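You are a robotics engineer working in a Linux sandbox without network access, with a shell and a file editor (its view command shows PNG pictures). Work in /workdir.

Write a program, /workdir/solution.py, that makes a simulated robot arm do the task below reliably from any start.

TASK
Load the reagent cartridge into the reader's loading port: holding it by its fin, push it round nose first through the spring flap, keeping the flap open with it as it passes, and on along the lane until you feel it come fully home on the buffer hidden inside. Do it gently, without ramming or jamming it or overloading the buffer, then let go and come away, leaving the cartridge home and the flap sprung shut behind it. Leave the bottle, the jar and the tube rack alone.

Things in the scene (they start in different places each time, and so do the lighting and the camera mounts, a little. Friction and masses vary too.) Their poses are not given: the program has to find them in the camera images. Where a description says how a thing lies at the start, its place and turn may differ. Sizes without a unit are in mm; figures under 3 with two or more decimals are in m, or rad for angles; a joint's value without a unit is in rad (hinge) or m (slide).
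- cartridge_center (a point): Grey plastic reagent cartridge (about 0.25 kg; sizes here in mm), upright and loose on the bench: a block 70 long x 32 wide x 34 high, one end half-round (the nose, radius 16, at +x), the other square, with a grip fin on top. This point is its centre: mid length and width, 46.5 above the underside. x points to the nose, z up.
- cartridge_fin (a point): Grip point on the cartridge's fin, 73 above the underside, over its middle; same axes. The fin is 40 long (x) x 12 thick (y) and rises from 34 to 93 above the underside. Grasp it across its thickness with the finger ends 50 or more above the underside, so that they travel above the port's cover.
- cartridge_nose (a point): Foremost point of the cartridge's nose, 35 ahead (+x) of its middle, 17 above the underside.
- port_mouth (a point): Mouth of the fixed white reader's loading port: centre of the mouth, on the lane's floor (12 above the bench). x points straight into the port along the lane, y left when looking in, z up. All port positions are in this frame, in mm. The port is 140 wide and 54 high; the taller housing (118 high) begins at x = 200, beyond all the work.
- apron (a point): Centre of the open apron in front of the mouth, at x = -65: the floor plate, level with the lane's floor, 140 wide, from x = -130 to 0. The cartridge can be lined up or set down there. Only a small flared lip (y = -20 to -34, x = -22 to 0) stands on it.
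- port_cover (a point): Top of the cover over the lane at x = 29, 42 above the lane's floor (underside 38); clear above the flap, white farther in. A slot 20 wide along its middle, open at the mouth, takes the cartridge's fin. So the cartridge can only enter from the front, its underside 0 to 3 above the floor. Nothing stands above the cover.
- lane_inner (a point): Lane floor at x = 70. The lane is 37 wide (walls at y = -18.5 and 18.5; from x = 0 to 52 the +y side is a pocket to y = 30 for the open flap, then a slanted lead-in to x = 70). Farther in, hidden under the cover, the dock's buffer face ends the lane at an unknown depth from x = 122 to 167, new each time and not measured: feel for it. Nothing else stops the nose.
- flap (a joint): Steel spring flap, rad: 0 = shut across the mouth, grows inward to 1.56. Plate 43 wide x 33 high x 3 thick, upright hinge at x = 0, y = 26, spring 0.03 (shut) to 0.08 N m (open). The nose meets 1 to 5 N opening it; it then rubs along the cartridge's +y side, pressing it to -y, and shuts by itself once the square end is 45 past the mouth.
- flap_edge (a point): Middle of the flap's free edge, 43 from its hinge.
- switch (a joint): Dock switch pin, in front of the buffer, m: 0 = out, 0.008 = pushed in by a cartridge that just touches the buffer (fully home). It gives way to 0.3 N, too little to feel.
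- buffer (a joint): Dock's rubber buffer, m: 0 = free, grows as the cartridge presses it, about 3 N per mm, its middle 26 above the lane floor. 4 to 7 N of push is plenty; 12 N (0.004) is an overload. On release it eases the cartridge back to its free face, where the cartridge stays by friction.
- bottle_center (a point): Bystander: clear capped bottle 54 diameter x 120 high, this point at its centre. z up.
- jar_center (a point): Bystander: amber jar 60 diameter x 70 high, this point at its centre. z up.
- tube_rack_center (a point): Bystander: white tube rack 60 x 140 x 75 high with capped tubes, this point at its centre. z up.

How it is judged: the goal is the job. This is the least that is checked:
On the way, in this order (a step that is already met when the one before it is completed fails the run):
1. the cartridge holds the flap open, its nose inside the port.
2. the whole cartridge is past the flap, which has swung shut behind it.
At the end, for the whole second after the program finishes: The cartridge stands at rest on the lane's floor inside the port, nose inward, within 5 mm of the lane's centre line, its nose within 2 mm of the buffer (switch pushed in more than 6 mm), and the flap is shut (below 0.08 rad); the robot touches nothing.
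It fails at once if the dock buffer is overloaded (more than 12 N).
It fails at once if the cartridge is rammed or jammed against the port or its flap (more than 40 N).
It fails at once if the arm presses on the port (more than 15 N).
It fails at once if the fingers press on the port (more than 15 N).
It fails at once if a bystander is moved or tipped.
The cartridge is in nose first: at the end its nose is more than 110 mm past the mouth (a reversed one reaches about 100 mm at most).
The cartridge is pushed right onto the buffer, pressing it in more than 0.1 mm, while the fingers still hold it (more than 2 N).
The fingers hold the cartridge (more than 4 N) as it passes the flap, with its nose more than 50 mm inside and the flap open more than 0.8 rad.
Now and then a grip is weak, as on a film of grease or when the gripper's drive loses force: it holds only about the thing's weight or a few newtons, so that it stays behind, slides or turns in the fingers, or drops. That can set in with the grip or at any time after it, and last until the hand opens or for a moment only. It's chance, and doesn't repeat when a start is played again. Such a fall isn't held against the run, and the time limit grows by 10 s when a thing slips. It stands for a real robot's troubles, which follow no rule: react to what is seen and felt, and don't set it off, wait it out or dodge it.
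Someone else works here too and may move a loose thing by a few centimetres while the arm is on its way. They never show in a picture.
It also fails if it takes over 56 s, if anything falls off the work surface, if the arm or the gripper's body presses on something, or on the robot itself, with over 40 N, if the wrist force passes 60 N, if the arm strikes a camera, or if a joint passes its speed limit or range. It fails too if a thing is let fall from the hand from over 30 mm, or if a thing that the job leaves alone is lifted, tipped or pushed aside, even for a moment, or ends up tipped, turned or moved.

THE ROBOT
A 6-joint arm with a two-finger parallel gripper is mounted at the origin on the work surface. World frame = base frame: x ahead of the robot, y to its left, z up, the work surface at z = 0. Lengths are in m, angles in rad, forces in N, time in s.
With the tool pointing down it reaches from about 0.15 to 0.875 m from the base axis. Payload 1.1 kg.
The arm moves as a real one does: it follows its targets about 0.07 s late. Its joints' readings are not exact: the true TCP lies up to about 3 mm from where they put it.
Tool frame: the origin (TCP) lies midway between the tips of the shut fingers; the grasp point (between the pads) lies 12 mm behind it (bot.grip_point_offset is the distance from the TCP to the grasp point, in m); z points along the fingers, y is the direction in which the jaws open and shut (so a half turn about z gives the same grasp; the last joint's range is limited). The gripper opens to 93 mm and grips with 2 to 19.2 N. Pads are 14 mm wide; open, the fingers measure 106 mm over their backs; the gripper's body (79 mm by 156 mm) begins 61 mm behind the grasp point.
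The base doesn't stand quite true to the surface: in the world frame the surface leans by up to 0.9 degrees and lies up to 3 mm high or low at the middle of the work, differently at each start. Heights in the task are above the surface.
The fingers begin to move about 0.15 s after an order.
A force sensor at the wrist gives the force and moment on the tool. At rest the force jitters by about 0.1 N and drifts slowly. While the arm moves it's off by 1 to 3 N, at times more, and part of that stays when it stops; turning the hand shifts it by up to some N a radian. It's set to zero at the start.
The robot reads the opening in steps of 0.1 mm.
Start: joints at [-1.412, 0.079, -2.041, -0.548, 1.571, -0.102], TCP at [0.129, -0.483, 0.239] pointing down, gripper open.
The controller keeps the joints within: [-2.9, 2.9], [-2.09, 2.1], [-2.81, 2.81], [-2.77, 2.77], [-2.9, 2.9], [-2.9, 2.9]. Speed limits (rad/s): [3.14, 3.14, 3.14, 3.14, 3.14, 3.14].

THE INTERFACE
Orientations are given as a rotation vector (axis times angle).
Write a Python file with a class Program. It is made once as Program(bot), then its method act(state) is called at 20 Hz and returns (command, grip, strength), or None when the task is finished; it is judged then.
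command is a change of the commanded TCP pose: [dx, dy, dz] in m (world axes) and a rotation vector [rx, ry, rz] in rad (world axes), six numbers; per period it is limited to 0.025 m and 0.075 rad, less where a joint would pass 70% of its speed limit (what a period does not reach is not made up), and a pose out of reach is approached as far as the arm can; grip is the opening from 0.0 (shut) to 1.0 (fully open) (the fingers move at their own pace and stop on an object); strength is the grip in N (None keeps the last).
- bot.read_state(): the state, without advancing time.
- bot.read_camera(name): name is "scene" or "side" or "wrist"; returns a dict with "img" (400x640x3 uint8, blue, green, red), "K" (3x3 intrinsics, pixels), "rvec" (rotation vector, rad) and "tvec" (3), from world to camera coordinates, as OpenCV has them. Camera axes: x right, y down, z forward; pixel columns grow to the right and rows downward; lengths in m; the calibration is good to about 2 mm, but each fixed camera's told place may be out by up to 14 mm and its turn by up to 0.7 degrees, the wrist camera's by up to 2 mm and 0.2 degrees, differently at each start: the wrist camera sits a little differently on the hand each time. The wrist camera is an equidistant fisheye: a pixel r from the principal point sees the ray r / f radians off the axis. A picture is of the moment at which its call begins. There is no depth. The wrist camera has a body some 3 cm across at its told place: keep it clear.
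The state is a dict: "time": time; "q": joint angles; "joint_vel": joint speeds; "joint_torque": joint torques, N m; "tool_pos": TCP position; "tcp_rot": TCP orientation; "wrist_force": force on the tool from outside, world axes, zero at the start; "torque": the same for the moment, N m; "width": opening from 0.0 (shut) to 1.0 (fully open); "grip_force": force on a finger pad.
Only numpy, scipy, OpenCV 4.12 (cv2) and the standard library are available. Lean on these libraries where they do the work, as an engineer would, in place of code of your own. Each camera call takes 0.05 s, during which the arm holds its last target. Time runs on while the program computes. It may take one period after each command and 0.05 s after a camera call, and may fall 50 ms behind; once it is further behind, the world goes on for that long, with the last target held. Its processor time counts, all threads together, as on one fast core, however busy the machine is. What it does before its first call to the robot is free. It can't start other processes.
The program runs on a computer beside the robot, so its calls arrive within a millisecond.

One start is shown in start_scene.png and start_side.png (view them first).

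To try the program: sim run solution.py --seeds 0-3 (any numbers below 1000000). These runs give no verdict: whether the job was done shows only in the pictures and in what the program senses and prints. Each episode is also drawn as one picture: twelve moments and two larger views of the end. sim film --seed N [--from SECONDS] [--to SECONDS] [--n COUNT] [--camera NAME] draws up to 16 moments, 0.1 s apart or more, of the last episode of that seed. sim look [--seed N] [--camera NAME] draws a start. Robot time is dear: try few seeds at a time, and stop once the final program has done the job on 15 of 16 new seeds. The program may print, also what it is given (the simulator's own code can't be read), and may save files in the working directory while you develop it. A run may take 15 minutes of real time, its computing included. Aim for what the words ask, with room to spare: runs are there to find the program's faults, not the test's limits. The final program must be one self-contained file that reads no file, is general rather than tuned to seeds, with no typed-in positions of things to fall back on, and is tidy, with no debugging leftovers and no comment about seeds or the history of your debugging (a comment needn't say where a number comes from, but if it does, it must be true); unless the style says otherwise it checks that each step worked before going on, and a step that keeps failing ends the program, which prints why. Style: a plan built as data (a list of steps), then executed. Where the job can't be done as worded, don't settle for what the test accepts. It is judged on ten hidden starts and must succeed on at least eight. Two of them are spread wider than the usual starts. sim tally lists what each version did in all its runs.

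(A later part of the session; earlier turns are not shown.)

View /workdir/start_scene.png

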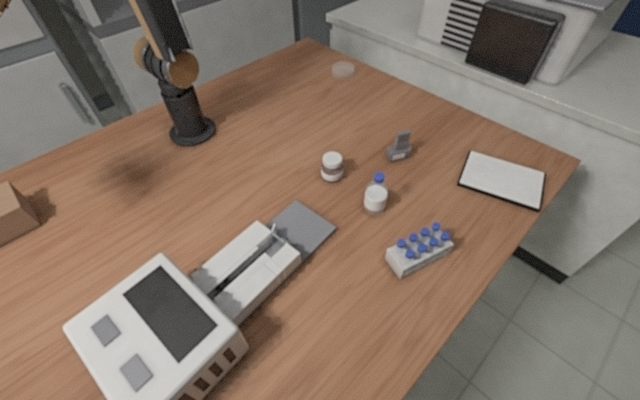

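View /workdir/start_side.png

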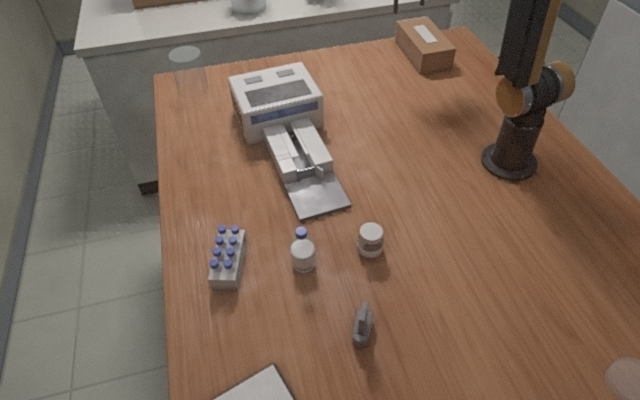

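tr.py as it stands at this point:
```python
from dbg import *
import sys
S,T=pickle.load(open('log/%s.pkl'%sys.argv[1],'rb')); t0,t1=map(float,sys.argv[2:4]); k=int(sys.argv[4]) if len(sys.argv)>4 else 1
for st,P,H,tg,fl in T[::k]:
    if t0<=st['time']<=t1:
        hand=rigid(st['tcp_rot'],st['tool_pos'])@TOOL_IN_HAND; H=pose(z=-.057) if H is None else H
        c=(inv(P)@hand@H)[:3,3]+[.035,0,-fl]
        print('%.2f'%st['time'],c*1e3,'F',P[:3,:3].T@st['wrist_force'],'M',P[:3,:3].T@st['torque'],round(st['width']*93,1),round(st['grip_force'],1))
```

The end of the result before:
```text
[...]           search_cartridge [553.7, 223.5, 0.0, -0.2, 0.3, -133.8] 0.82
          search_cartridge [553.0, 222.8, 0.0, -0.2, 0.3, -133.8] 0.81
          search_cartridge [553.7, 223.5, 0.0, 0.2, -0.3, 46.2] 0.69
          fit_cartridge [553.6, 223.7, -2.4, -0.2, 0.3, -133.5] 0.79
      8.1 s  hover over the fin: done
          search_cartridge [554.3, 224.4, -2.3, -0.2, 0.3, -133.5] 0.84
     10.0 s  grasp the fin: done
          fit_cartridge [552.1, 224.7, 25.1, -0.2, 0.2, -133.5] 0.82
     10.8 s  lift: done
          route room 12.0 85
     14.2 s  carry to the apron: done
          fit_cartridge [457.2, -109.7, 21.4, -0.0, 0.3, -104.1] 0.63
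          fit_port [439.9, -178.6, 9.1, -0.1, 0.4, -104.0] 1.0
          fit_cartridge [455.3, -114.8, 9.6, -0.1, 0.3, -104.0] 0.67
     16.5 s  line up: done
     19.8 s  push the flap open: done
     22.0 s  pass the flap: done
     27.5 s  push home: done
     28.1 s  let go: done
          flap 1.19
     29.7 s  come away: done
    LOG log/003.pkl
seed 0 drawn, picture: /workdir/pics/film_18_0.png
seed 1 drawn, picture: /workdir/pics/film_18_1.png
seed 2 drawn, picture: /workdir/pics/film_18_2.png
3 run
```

View /workdir/pics/film_18_0.png

```bash
cd /workdir; python3 tr.py 002 28.9 31.4; echo; python3 tr.py 001 22.6 24.9; echo;  python3 tr.py 003 16 27.8 5
```

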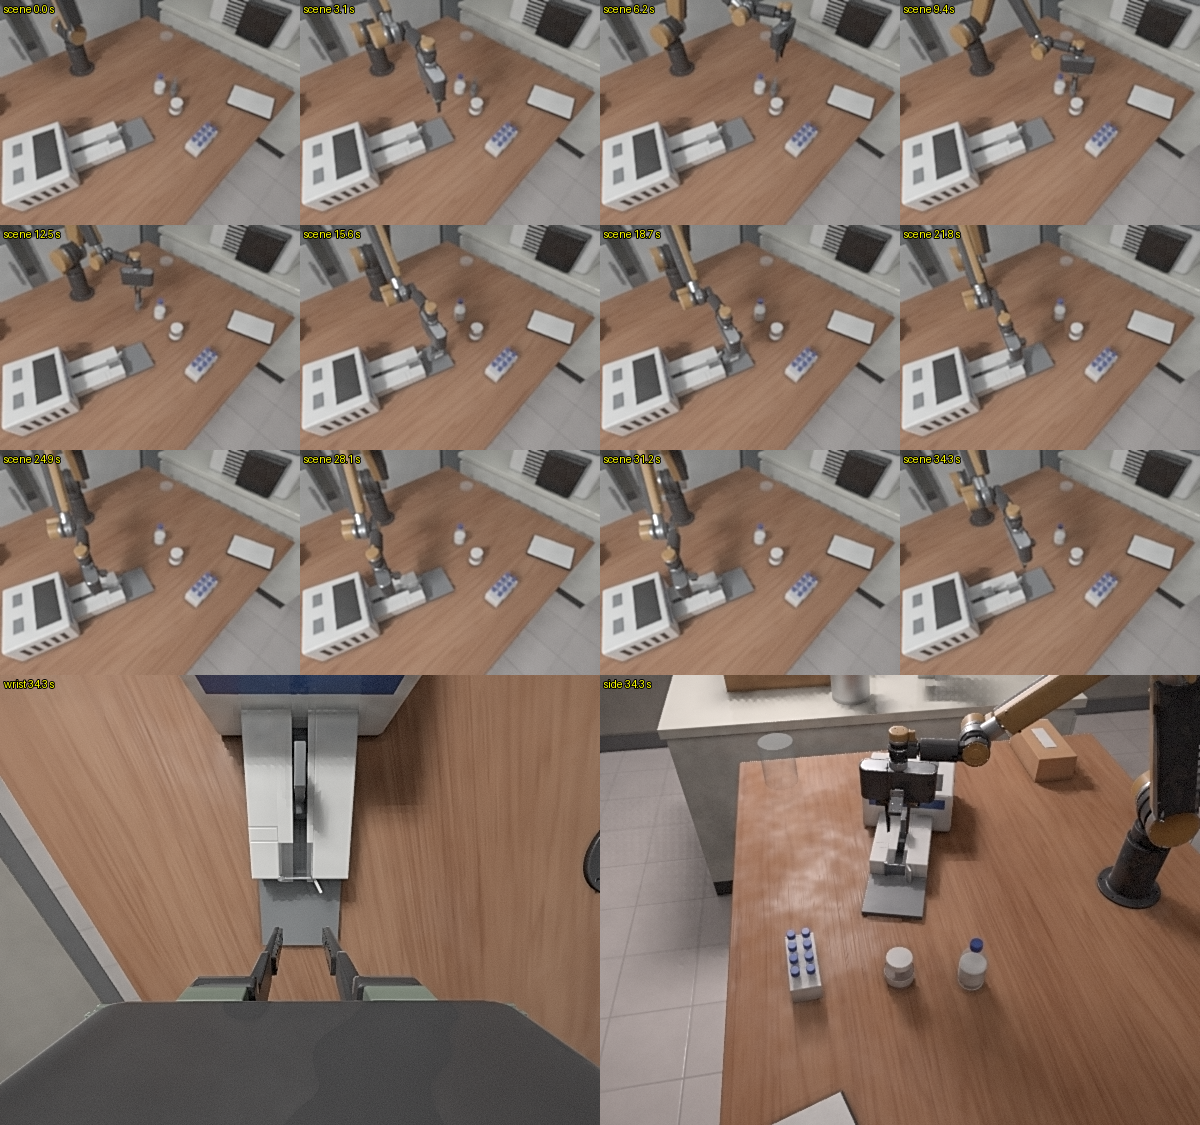

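```text
28.90 [153.84   0.     1.4 ] F [ 0.23  2.42 -2.44] M [0.08 0.04 0.  ] 11.9 19.2
28.95 [154.15   0.     1.4 ] F [-0.25  2.47 -2.48] M [0.07 0.04 0.01] 11.9 19.2
29.00 [154.59  -0.     1.4 ] F [-0.06  2.9  -2.24] M [0.08 0.03 0.01] 11.9 19.2
29.05 [155.08  -0.     1.4 ] F [-0.11  2.19 -2.4 ] M [0.08 0.04 0.01] 11.9 19.2
29.15 [155.83   0.     1.4 ] F [ 0.2   2.76 -2.54] M [0.09 0.04 0.01] 11.9 19.2
29.20 [156.14  -0.     1.4 ] F [ 0.4   2.6  -2.36] M [0.09 0.05 0.  ] 11.9 19.2
29.25 [156.58  -0.     1.4 ] F [ 0.05  2.1  -2.56] M [0.08 0.04 0.01] 11.9 19.2
29.30 [157.08  -0.     1.4 ] F [ 0.12  2.38 -2.57] M [0.09 0.05 0.  ] 11.9 19.2
29.40 [157.83   0.     1.4 ] F [ 0.11  2.46 -2.44] M [0.09 0.06 0.01] 11.9 19.2
29.45 [158.13   0.     1.4 ] F [-0.17  2.26 -2.49] M [0.09 0.07 0.01] 11.9 19.2
29.50 [158.57  -0.     1.4 ] F [-0.54  2.2  -2.4 ] M [0.09 0.07 0.  ] 11.9 19.2
29.55 [158.96   0.02   1.41] F [-1.13  2.14 -2.34] M [ 0.04  0.25 -0.  ] 11.9 19.2
29.65 [159.3    0.05   1.43] F [-1.92  2.06 -2.08] M [-0.01  0.4  -0.01] 11.9 19.2
29.70 [159.46   0.06   1.44] F [-2.37  2.05 -1.79] M [-0.04  0.5  -0.02] 11.9 19.2
29.75 [159.72   0.09   1.45] F [-3.5   1.64 -0.82] M [-0.1   0.63 -0.03] 11.9 19.2
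29.80 [160.     0.12   1.47] F [-3.72  1.17 -0.36] M [-0.14  0.75 -0.03] 11.9 19.2
29.85 [160.15   0.12   1.48] F [-4.36  1.51 -0.57] M [-0.14  0.8  -0.03] 11.9 19.2
29.90 [160.18   0.13   1.48] F [-4.23  1.22 -0.41] M [-0.15  0.82 -0.04] 11.9 19.2
29.95 [160.21   0.13   1.47] F [-4.17  1.19 -0.37] M [-0.16  0.83 -0.04] 11.9 19.2
30.00 [160.26   0.14   1.47] F [-4.37  1.2  -0.31] M [-0.16  0.87 -0.04] 11.9 19.2
30.05 [160.35   0.13   1.47] F [-4.85  1.3  -0.12] M [-0.15  0.9  -0.04] 11.9 19.2
30.10 [160.42   0.13   1.47] F [-4.54  1.39  0.26] M [-0.15  0.92 -0.03] 11.9 19.2
30.15 [160.47   0.12   1.47] F [-4.5   1.34  0.14] M [-0.13  0.95 -0.04] 11.9 19.2
30.20 [160.51   0.11   1.47] F [-4.8   1.53 -0.17] M [-0.11  0.97 -0.03] 11.9 19.2
30.25 [160.52   0.11   1.47] F [-4.86  1.5  -0.26] M [-0.1   0.97 -0.03] 11.9 19.2
30.30 [160.52   0.11   1.47] F [-4.81  1.73 -0.19] M [-0.08  0.97 -0.02] 11.9 19.2
30.35 [160.52   0.12   1.48] F [-4.97  1.86 -0.41] M [-0.06  0.97 -0.02] 11.9 19.2
30.40 [160.5    0.12   1.48] F [-4.76  1.97 -0.18] M [-0.04  0.95 -0.02] 11.9 19.2
30.45 [160.42   0.11   1.47] F [-4.32  1.97 -0.63] M [-0.02  0.9  -0.01] 11.9 19.2
30.50 [160.29   0.11   1.46] F [-4.07  2.15 -1.  ] M [-0.01  0.83 -0.01] 11.9 19.2
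30.55 [160.13   0.11   1.45] F [-3.04  2.11 -1.39] M [-0.02  0.75 -0.02] 11.9 19.2
30.60 [159.96   0.11   1.43] F [-2.77  2.18 -1.44] M [-0.02  0.66 -0.01] 11.9 19.2
30.65 [159.78   0.11   1.42] F [-2.64  1.97 -1.97] M [-0.04  0.56 -0.02] 11.9 19.2
30.70 [159.59   0.12   1.41] F [-2.13  1.79 -2.12] M [-0.03  0.47 -0.01] 11.9 19.2
30.75 [159.39   0.09   1.37] F [-1.71  1.73 -2.06] M [-0.    0.38 -0.01] 11.9 19.2
30.80 [159.25   0.08   1.35] F [-1.34  2.05 -2.29] M [ 0.01  0.33 -0.01] 11.9 19.2
30.90 [159.13   0.06   1.33] F [-1.04  2.31 -1.84] M [ 0.04  0.26 -0.01] 11.9 19.2
30.95 [159.07   0.05   1.31] F [-0.83  2.2  -1.51] M [ 0.05  0.24 -0.  ] 11.9 19.2
31.00 [159.01   0.04   1.3 ] F [-0.56  2.27 -1.64] M [ 0.06  0.19 -0.  ] 11.9 19.2
31.05 [159.16   0.41   1.56] F [-0.07  2.36  0.08] M [0.09 0.01 0.  ] 17.5 0.0
31.10 [159.18   0.44   1.58] F [0.27 2.5  0.58] M [ 0.09 -0.01  0.01] 26.7 0.0
31.15 [159.09   0.46   1.58] F [0.39 2.59 0.39] M [ 0.09 -0.01 -0.  ] 31.4 0.0
31.20 [159.     0.47   1.57] F [0.21 2.62 0.21] M [ 0.08 -0.01  0.  ] 33.2 0.0
31.30 [158.73   0.49   1.6 ] F [ 0.09  2.4  -0.14] M [ 0.08 -0.01  0.  ] 33.8 0.0
31.35 [158.5    0.07   2.38] F [ 0.32  2.58 -0.55] M [ 0.08 -0.02  0.  ] 34.0 0.0
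31.40 [158.21  -0.75   4.82] F [ 0.69  2.17 -0.49] M [ 0.09 -0.01  0.01] 34.0 0.0

22.63 [132.08   0.     1.39] F [-0.2  -0.08 -2.76] M [-0.01  0.04  0.  ] 11.9 19.1
22.73 [132.83  -0.     1.39] F [-0.22  0.12 -3.05] M [0.   0.05 0.  ] 11.9 19.1
22.78 [133.13  -0.     1.39] F [-0.55  0.24 -2.68] M [-0.    0.05  0.  ] 11.9 19.1
22.83 [133.57   0.     1.4 ] F [-0.47  0.34 -2.79] M [-0.    0.06  0.01] 11.9 19.1
22.88 [134.08   0.     1.4 ] F [-0.68  0.38 -2.87] M [-0.02  0.05  0.01] 11.9 19.1
23.04 [134.85   0.     1.39] F [-0.71  0.3  -2.98] M [0.01 0.06 0.01] 11.9 19.1
23.09 [135.08   0.01   1.4 ] F [-0.91  0.23 -3.15] M [-0.01  0.07  0.  ] 11.9 19.1
23.14 [135.53   0.02   1.41] F [-0.65  0.27 -2.95] M [-0.01  0.06  0.  ] 11.9 19.1
23.19 [136.05   0.02   1.41] F [-0.5   0.42 -2.88] M [-0.02  0.09 -0.  ] 11.9 19.1
23.29 [136.56   0.05   1.37] F [-1.84  0.3  -1.9 ] M [-0.05  0.33 -0.01] 11.9 19.1
23.34 [136.73   0.07   1.35] F [-2.61 -0.56 -1.53] M [-0.1   0.44 -0.02] 11.9 19.1
23.39 [136.99   0.1    1.31] F [-3.1  -0.35 -1.29] M [-0.12  0.57 -0.02] 11.9 19.1
23.44 [137.3    0.14   1.27] F [-3.95 -0.49 -1.01] M [-0.16  0.73 -0.02] 11.9 19.1
23.49 [137.62   0.17   1.28] F [-4.32 -0.65 -0.29] M [-0.22  0.87 -0.03] 11.9 19.1
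23.54 [137.78   0.17   1.28] F [-5.18 -0.73 -0.03] M [-0.21  0.93 -0.03] 11.9 19.1
23.59 [137.82   0.17   1.29] F [-5.27 -0.77 -0.07] M [-0.22  0.94 -0.03] 11.9 19.1
23.64 [137.85   0.17   1.29] F [-5.23 -0.85 -0.09] M [-0.22  0.95 -0.03] 11.9 19.1
23.69 [137.86   0.17   1.29] F [-5.36 -0.57 -0.26] M [-0.22  0.96 -0.03] 11.9 19.1
23.74 [137.86   0.17   1.29] F [-5.23 -0.72 -0.26] M [-0.22  0.96 -0.03] 11.9 19.1
23.79 [137.86   0.17   1.29] F [-5.37 -0.71 -0.07] M [-0.22  0.96 -0.04] 11.9 19.1
23.84 [137.86   0.17   1.29] F [-5.19 -0.75 -0.24] M [-0.22  0.96 -0.03] 11.9 19.1
23.89 [137.86   0.17   1.29] F [-5.23 -0.55 -0.11] M [-0.22  0.96 -0.03] 11.9 19.1
23.94 [137.86   0.17   1.29] F [-5.18 -0.28 -0.26] M [-0.22  0.96 -0.04] 11.9 19.1
23.99 [137.86   0.17   1.29] F [-5.43 -0.58 -0.23] M [-0.22  0.96 -0.03] 11.9 19.1
24.04 [137.86   0.18   1.3 ] F [-5.36 -0.53 -0.19] M [-0.21  0.96 -0.03] 11.9 19.1
24.09 [137.83   0.17   1.27] F [-5.31 -0.2   0.13] M [-0.16  0.94 -0.02] 11.9 19.1
24.14 [137.81   0.15   1.25] F [-5.4  -0.11  0.16] M [-0.12  0.92 -0.02] 11.9 19.1
24.19 [137.68   0.14   1.16] F [-4.35  0.04 -0.01] M [-0.04  0.8  -0.01] 11.9 19.1
24.24 [137.37   0.09   0.97] F [-3.55  0.48 -0.82] M [0.05 0.67 0.01] 11.9 19.1
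24.29 [137.1   -0.01   0.82] F [-2.78  0.99 -1.48] M [0.14 0.53 0.03] 11.9 19.1
24.34 [136.84  -0.07   0.83] F [-1.9   1.38 -2.3 ] M [0.22 0.42 0.04] 11.9 19.2
24.39 [136.68  -0.24   0.82] F [-1.91  0.87 -2.99] M [0.18 0.37 0.04] 11.9 19.2
24.49 [136.53  -0.49   0.86] F [-1.64  1.2  -3.39] M [0.12 0.31 0.02] 11.9 19.1
24.54 [136.48  -0.55   0.92] F [-1.25  0.86 -3.56] M [0.1  0.28 0.02] 11.9 19.1
24.59 [136.43  -0.58   0.98] F [-1.18  0.53 -3.79] M [0.06 0.27 0.01] 11.9 19.1
24.64 [137.23  -0.28   1.78] F [-0.35  0.55 -0.28] M [0.02 0.02 0.01] 17.5 0.0
24.69 [137.38  -0.14   2.24] F [-0.41  0.5  -0.08] M [0.01 0.01 0.  ] 26.7 0.0
24.74 [137.43  -0.08   2.45] F [-0.2   0.76  0.15] M [ 0.01 -0.    0.01] 31.4 0.0
24.79 [137.38   0.01   2.51] F [-0.23  0.48  0.13] M [ 0.01 -0.    0.  ] 33.2 0.0
24.89 [137.17   0.2    2.62] F [-0.14  0.17 -0.29] M [0.   0.   0.01] 33.8 0.0

16.18 [-31.33  -0.77   1.14] F [ 0.7  -0.26 -3.31] M [0. 0. 0.] 11.9 19.2
16.43 [-30.64  -0.47   2.09] F [ 0.68  0.03 -3.39] M [0.   0.01 0.01] 11.9 19.2
16.78 [-23.4   -0.44   2.24] F [ 1.15 -0.81 -3.73] M [-0.02  0.02  0.01] 11.9 19.2
17.13 [-12.35   0.1    1.42] F [ 0.32 -0.37 -3.67] M [0.   0.04 0.  ] 11.9 19.2
17.43 [-3.63  0.19  1.36] F [ 0.47 -0.34 -3.53] M [-0.    0.03  0.01] 11.9 19.2
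17.73 [1.8  0.18 1.39] F [-0.78 -0.22 -3.56] M [0.02 0.34 0.01] 11.9 19.2
18.03 [ 8.23 -0.22  1.23] F [-0.99 -0.74 -2.76] M [-0.1   0.44  0.01] 11.9 19.2
18.38 [15.32 -0.25  1.26] F [-1.85 -1.11 -3.11] M [-0.27  0.51 -0.02] 11.9 19.2
18.68 [21.27 -0.08  1.37] F [-1.98 -1.83 -3.32] M [-0.42  0.49 -0.03] 11.9 19.2
18.98 [27.53  0.1   1.49] F [-1.89 -2.86 -3.75] M [-0.48  0.4  -0.03] 11.9 19.2
19.28 [33.85  0.17  1.52] F [-0.92 -2.57 -3.29] M [-0.47  0.32 -0.04] 11.9 19.2
19.63 [40.72  0.15  1.5 ] F [-0.46 -2.11 -3.26] M [-0.42  0.26 -0.02] 11.9 19.2
19.93 [46.82  0.08  1.43] F [-0.58 -2.1  -3.77] M [-0.39  0.23 -0.02] 11.9 19.2
20.23 [56.79  0.    1.4 ] F [-1.06 -1.48 -3.58] M [-0.36  0.13 -0.02] 11.9 19.2
20.53 [66.76 -0.07  1.36] F [-0.05 -1.82 -3.86] M [-0.37  0.1  -0.  ] 11.9 19.2
20.88 [77.67  0.01  1.39] F [ 0.16 -2.02 -3.19] M [-0.36  0.12  0.01] 11.9 19.2
21.18 [86.84 -0.04  1.36] F [-0.16 -2.5  -3.15] M [-0.36  0.13  0.03] 11.9 19.2
21.48 [96.61 -0.03  1.38] F [ 0.07 -2.08 -3.23] M [-0.38  0.11  0.05] 11.9 19.2
21.78 [106.63   0.01   1.4 ] F [ 0.53 -1.95 -3.4 ] M [-0.37  0.11  0.06] 11.9 19.2
22.13 [116.39   0.8    1.95] F [ 0.58 -0.3  -3.07] M [-0.02  0.03  0.  ] 11.9 19.2
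22.43 [118.21  -0.1    1.3 ] F [ 0.71 -0.19 -3.17] M [0.   0.02 0.01] 11.9 19.2
22.73 [120.46  -0.4    1.14] F [ 0.53 -0.41 -3.02] M [-0.    0.02  0.01] 11.9 19.2
23.03 [123.06  -0.05   1.36] F [ 0.66 -0.27 -3.24] M [-0.    0.02  0.01] 11.9 19.2
23.38 [125.86   0.01   1.41] F [ 0.22 -0.26 -3.18] M [-0.01  0.02  0.  ] 11.9 19.2
23.68 [128.15  -0.01   1.39] F [ 0.32 -0.12 -3.02] M [-0.    0.03  0.  ] 11.9 19.2
23.98 [130.6   -0.01   1.4 ] F [ 0.78 -0.55 -3.13] M [-0.01  0.02  0.01] 11.9 19.2
24.28 [133.1    0.01   1.4 ] F [ 0.73 -0.19 -3.25] M [0.   0.01 0.01] 11.9 19.2
24.63 [135.87   0.01   1.41] F [ 0.5  -0.23 -3.23] M [-0.01  0.02  0.01] 11.9 19.2
24.93 [138.17  -0.01   1.39] F [ 0.41 -0.32 -3.25] M [-0.    0.03  0.  ] 11.9 19.2
25.23 [140.61  -0.01   1.39] F [ 0.41  0.02 -3.29] M [-0.01  0.02  0.01] 11.9 19.2
25.53 [143.09  -0.01   1.39] F [ 0.65 -0.42 -3.06] M [-0.01  0.03  0.  ] 11.9 19.2
25.88 [145.82   0.     1.39] F [ 0.23  0.1  -3.41] M [-0.    0.06  0.01] 11.9 19.2
26.18 [148.12   0.     1.4 ] F [ 0.46 -0.33 -3.38] M [-0.    0.08  0.01] 11.9 19.2
26.48 [149.95   0.08   1.37] F [-2.13 -0.65 -1.83] M [-0.11  0.53 -0.  ] 11.9 19.2
26.78 [151.08   0.13   1.4 ] F [-4.35 -1.12 -0.5 ] M [-0.2   1.05 -0.02] 11.9 19.2
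27.03 [151.08   0.12   1.39] F [-4.46 -1.44 -0.47] M [-0.19  1.05 -0.02] 11.9 19.2
27.28 [150.95   0.17   1.39] F [-4.31 -1.23 -0.95] M [-0.2   0.97 -0.02] 11.9 19.2
27.53 [150.3    0.14   1.27] F [-1.99 -0.88 -1.67] M [-0.11  0.62 -0.  ] 11.9 19.2
```

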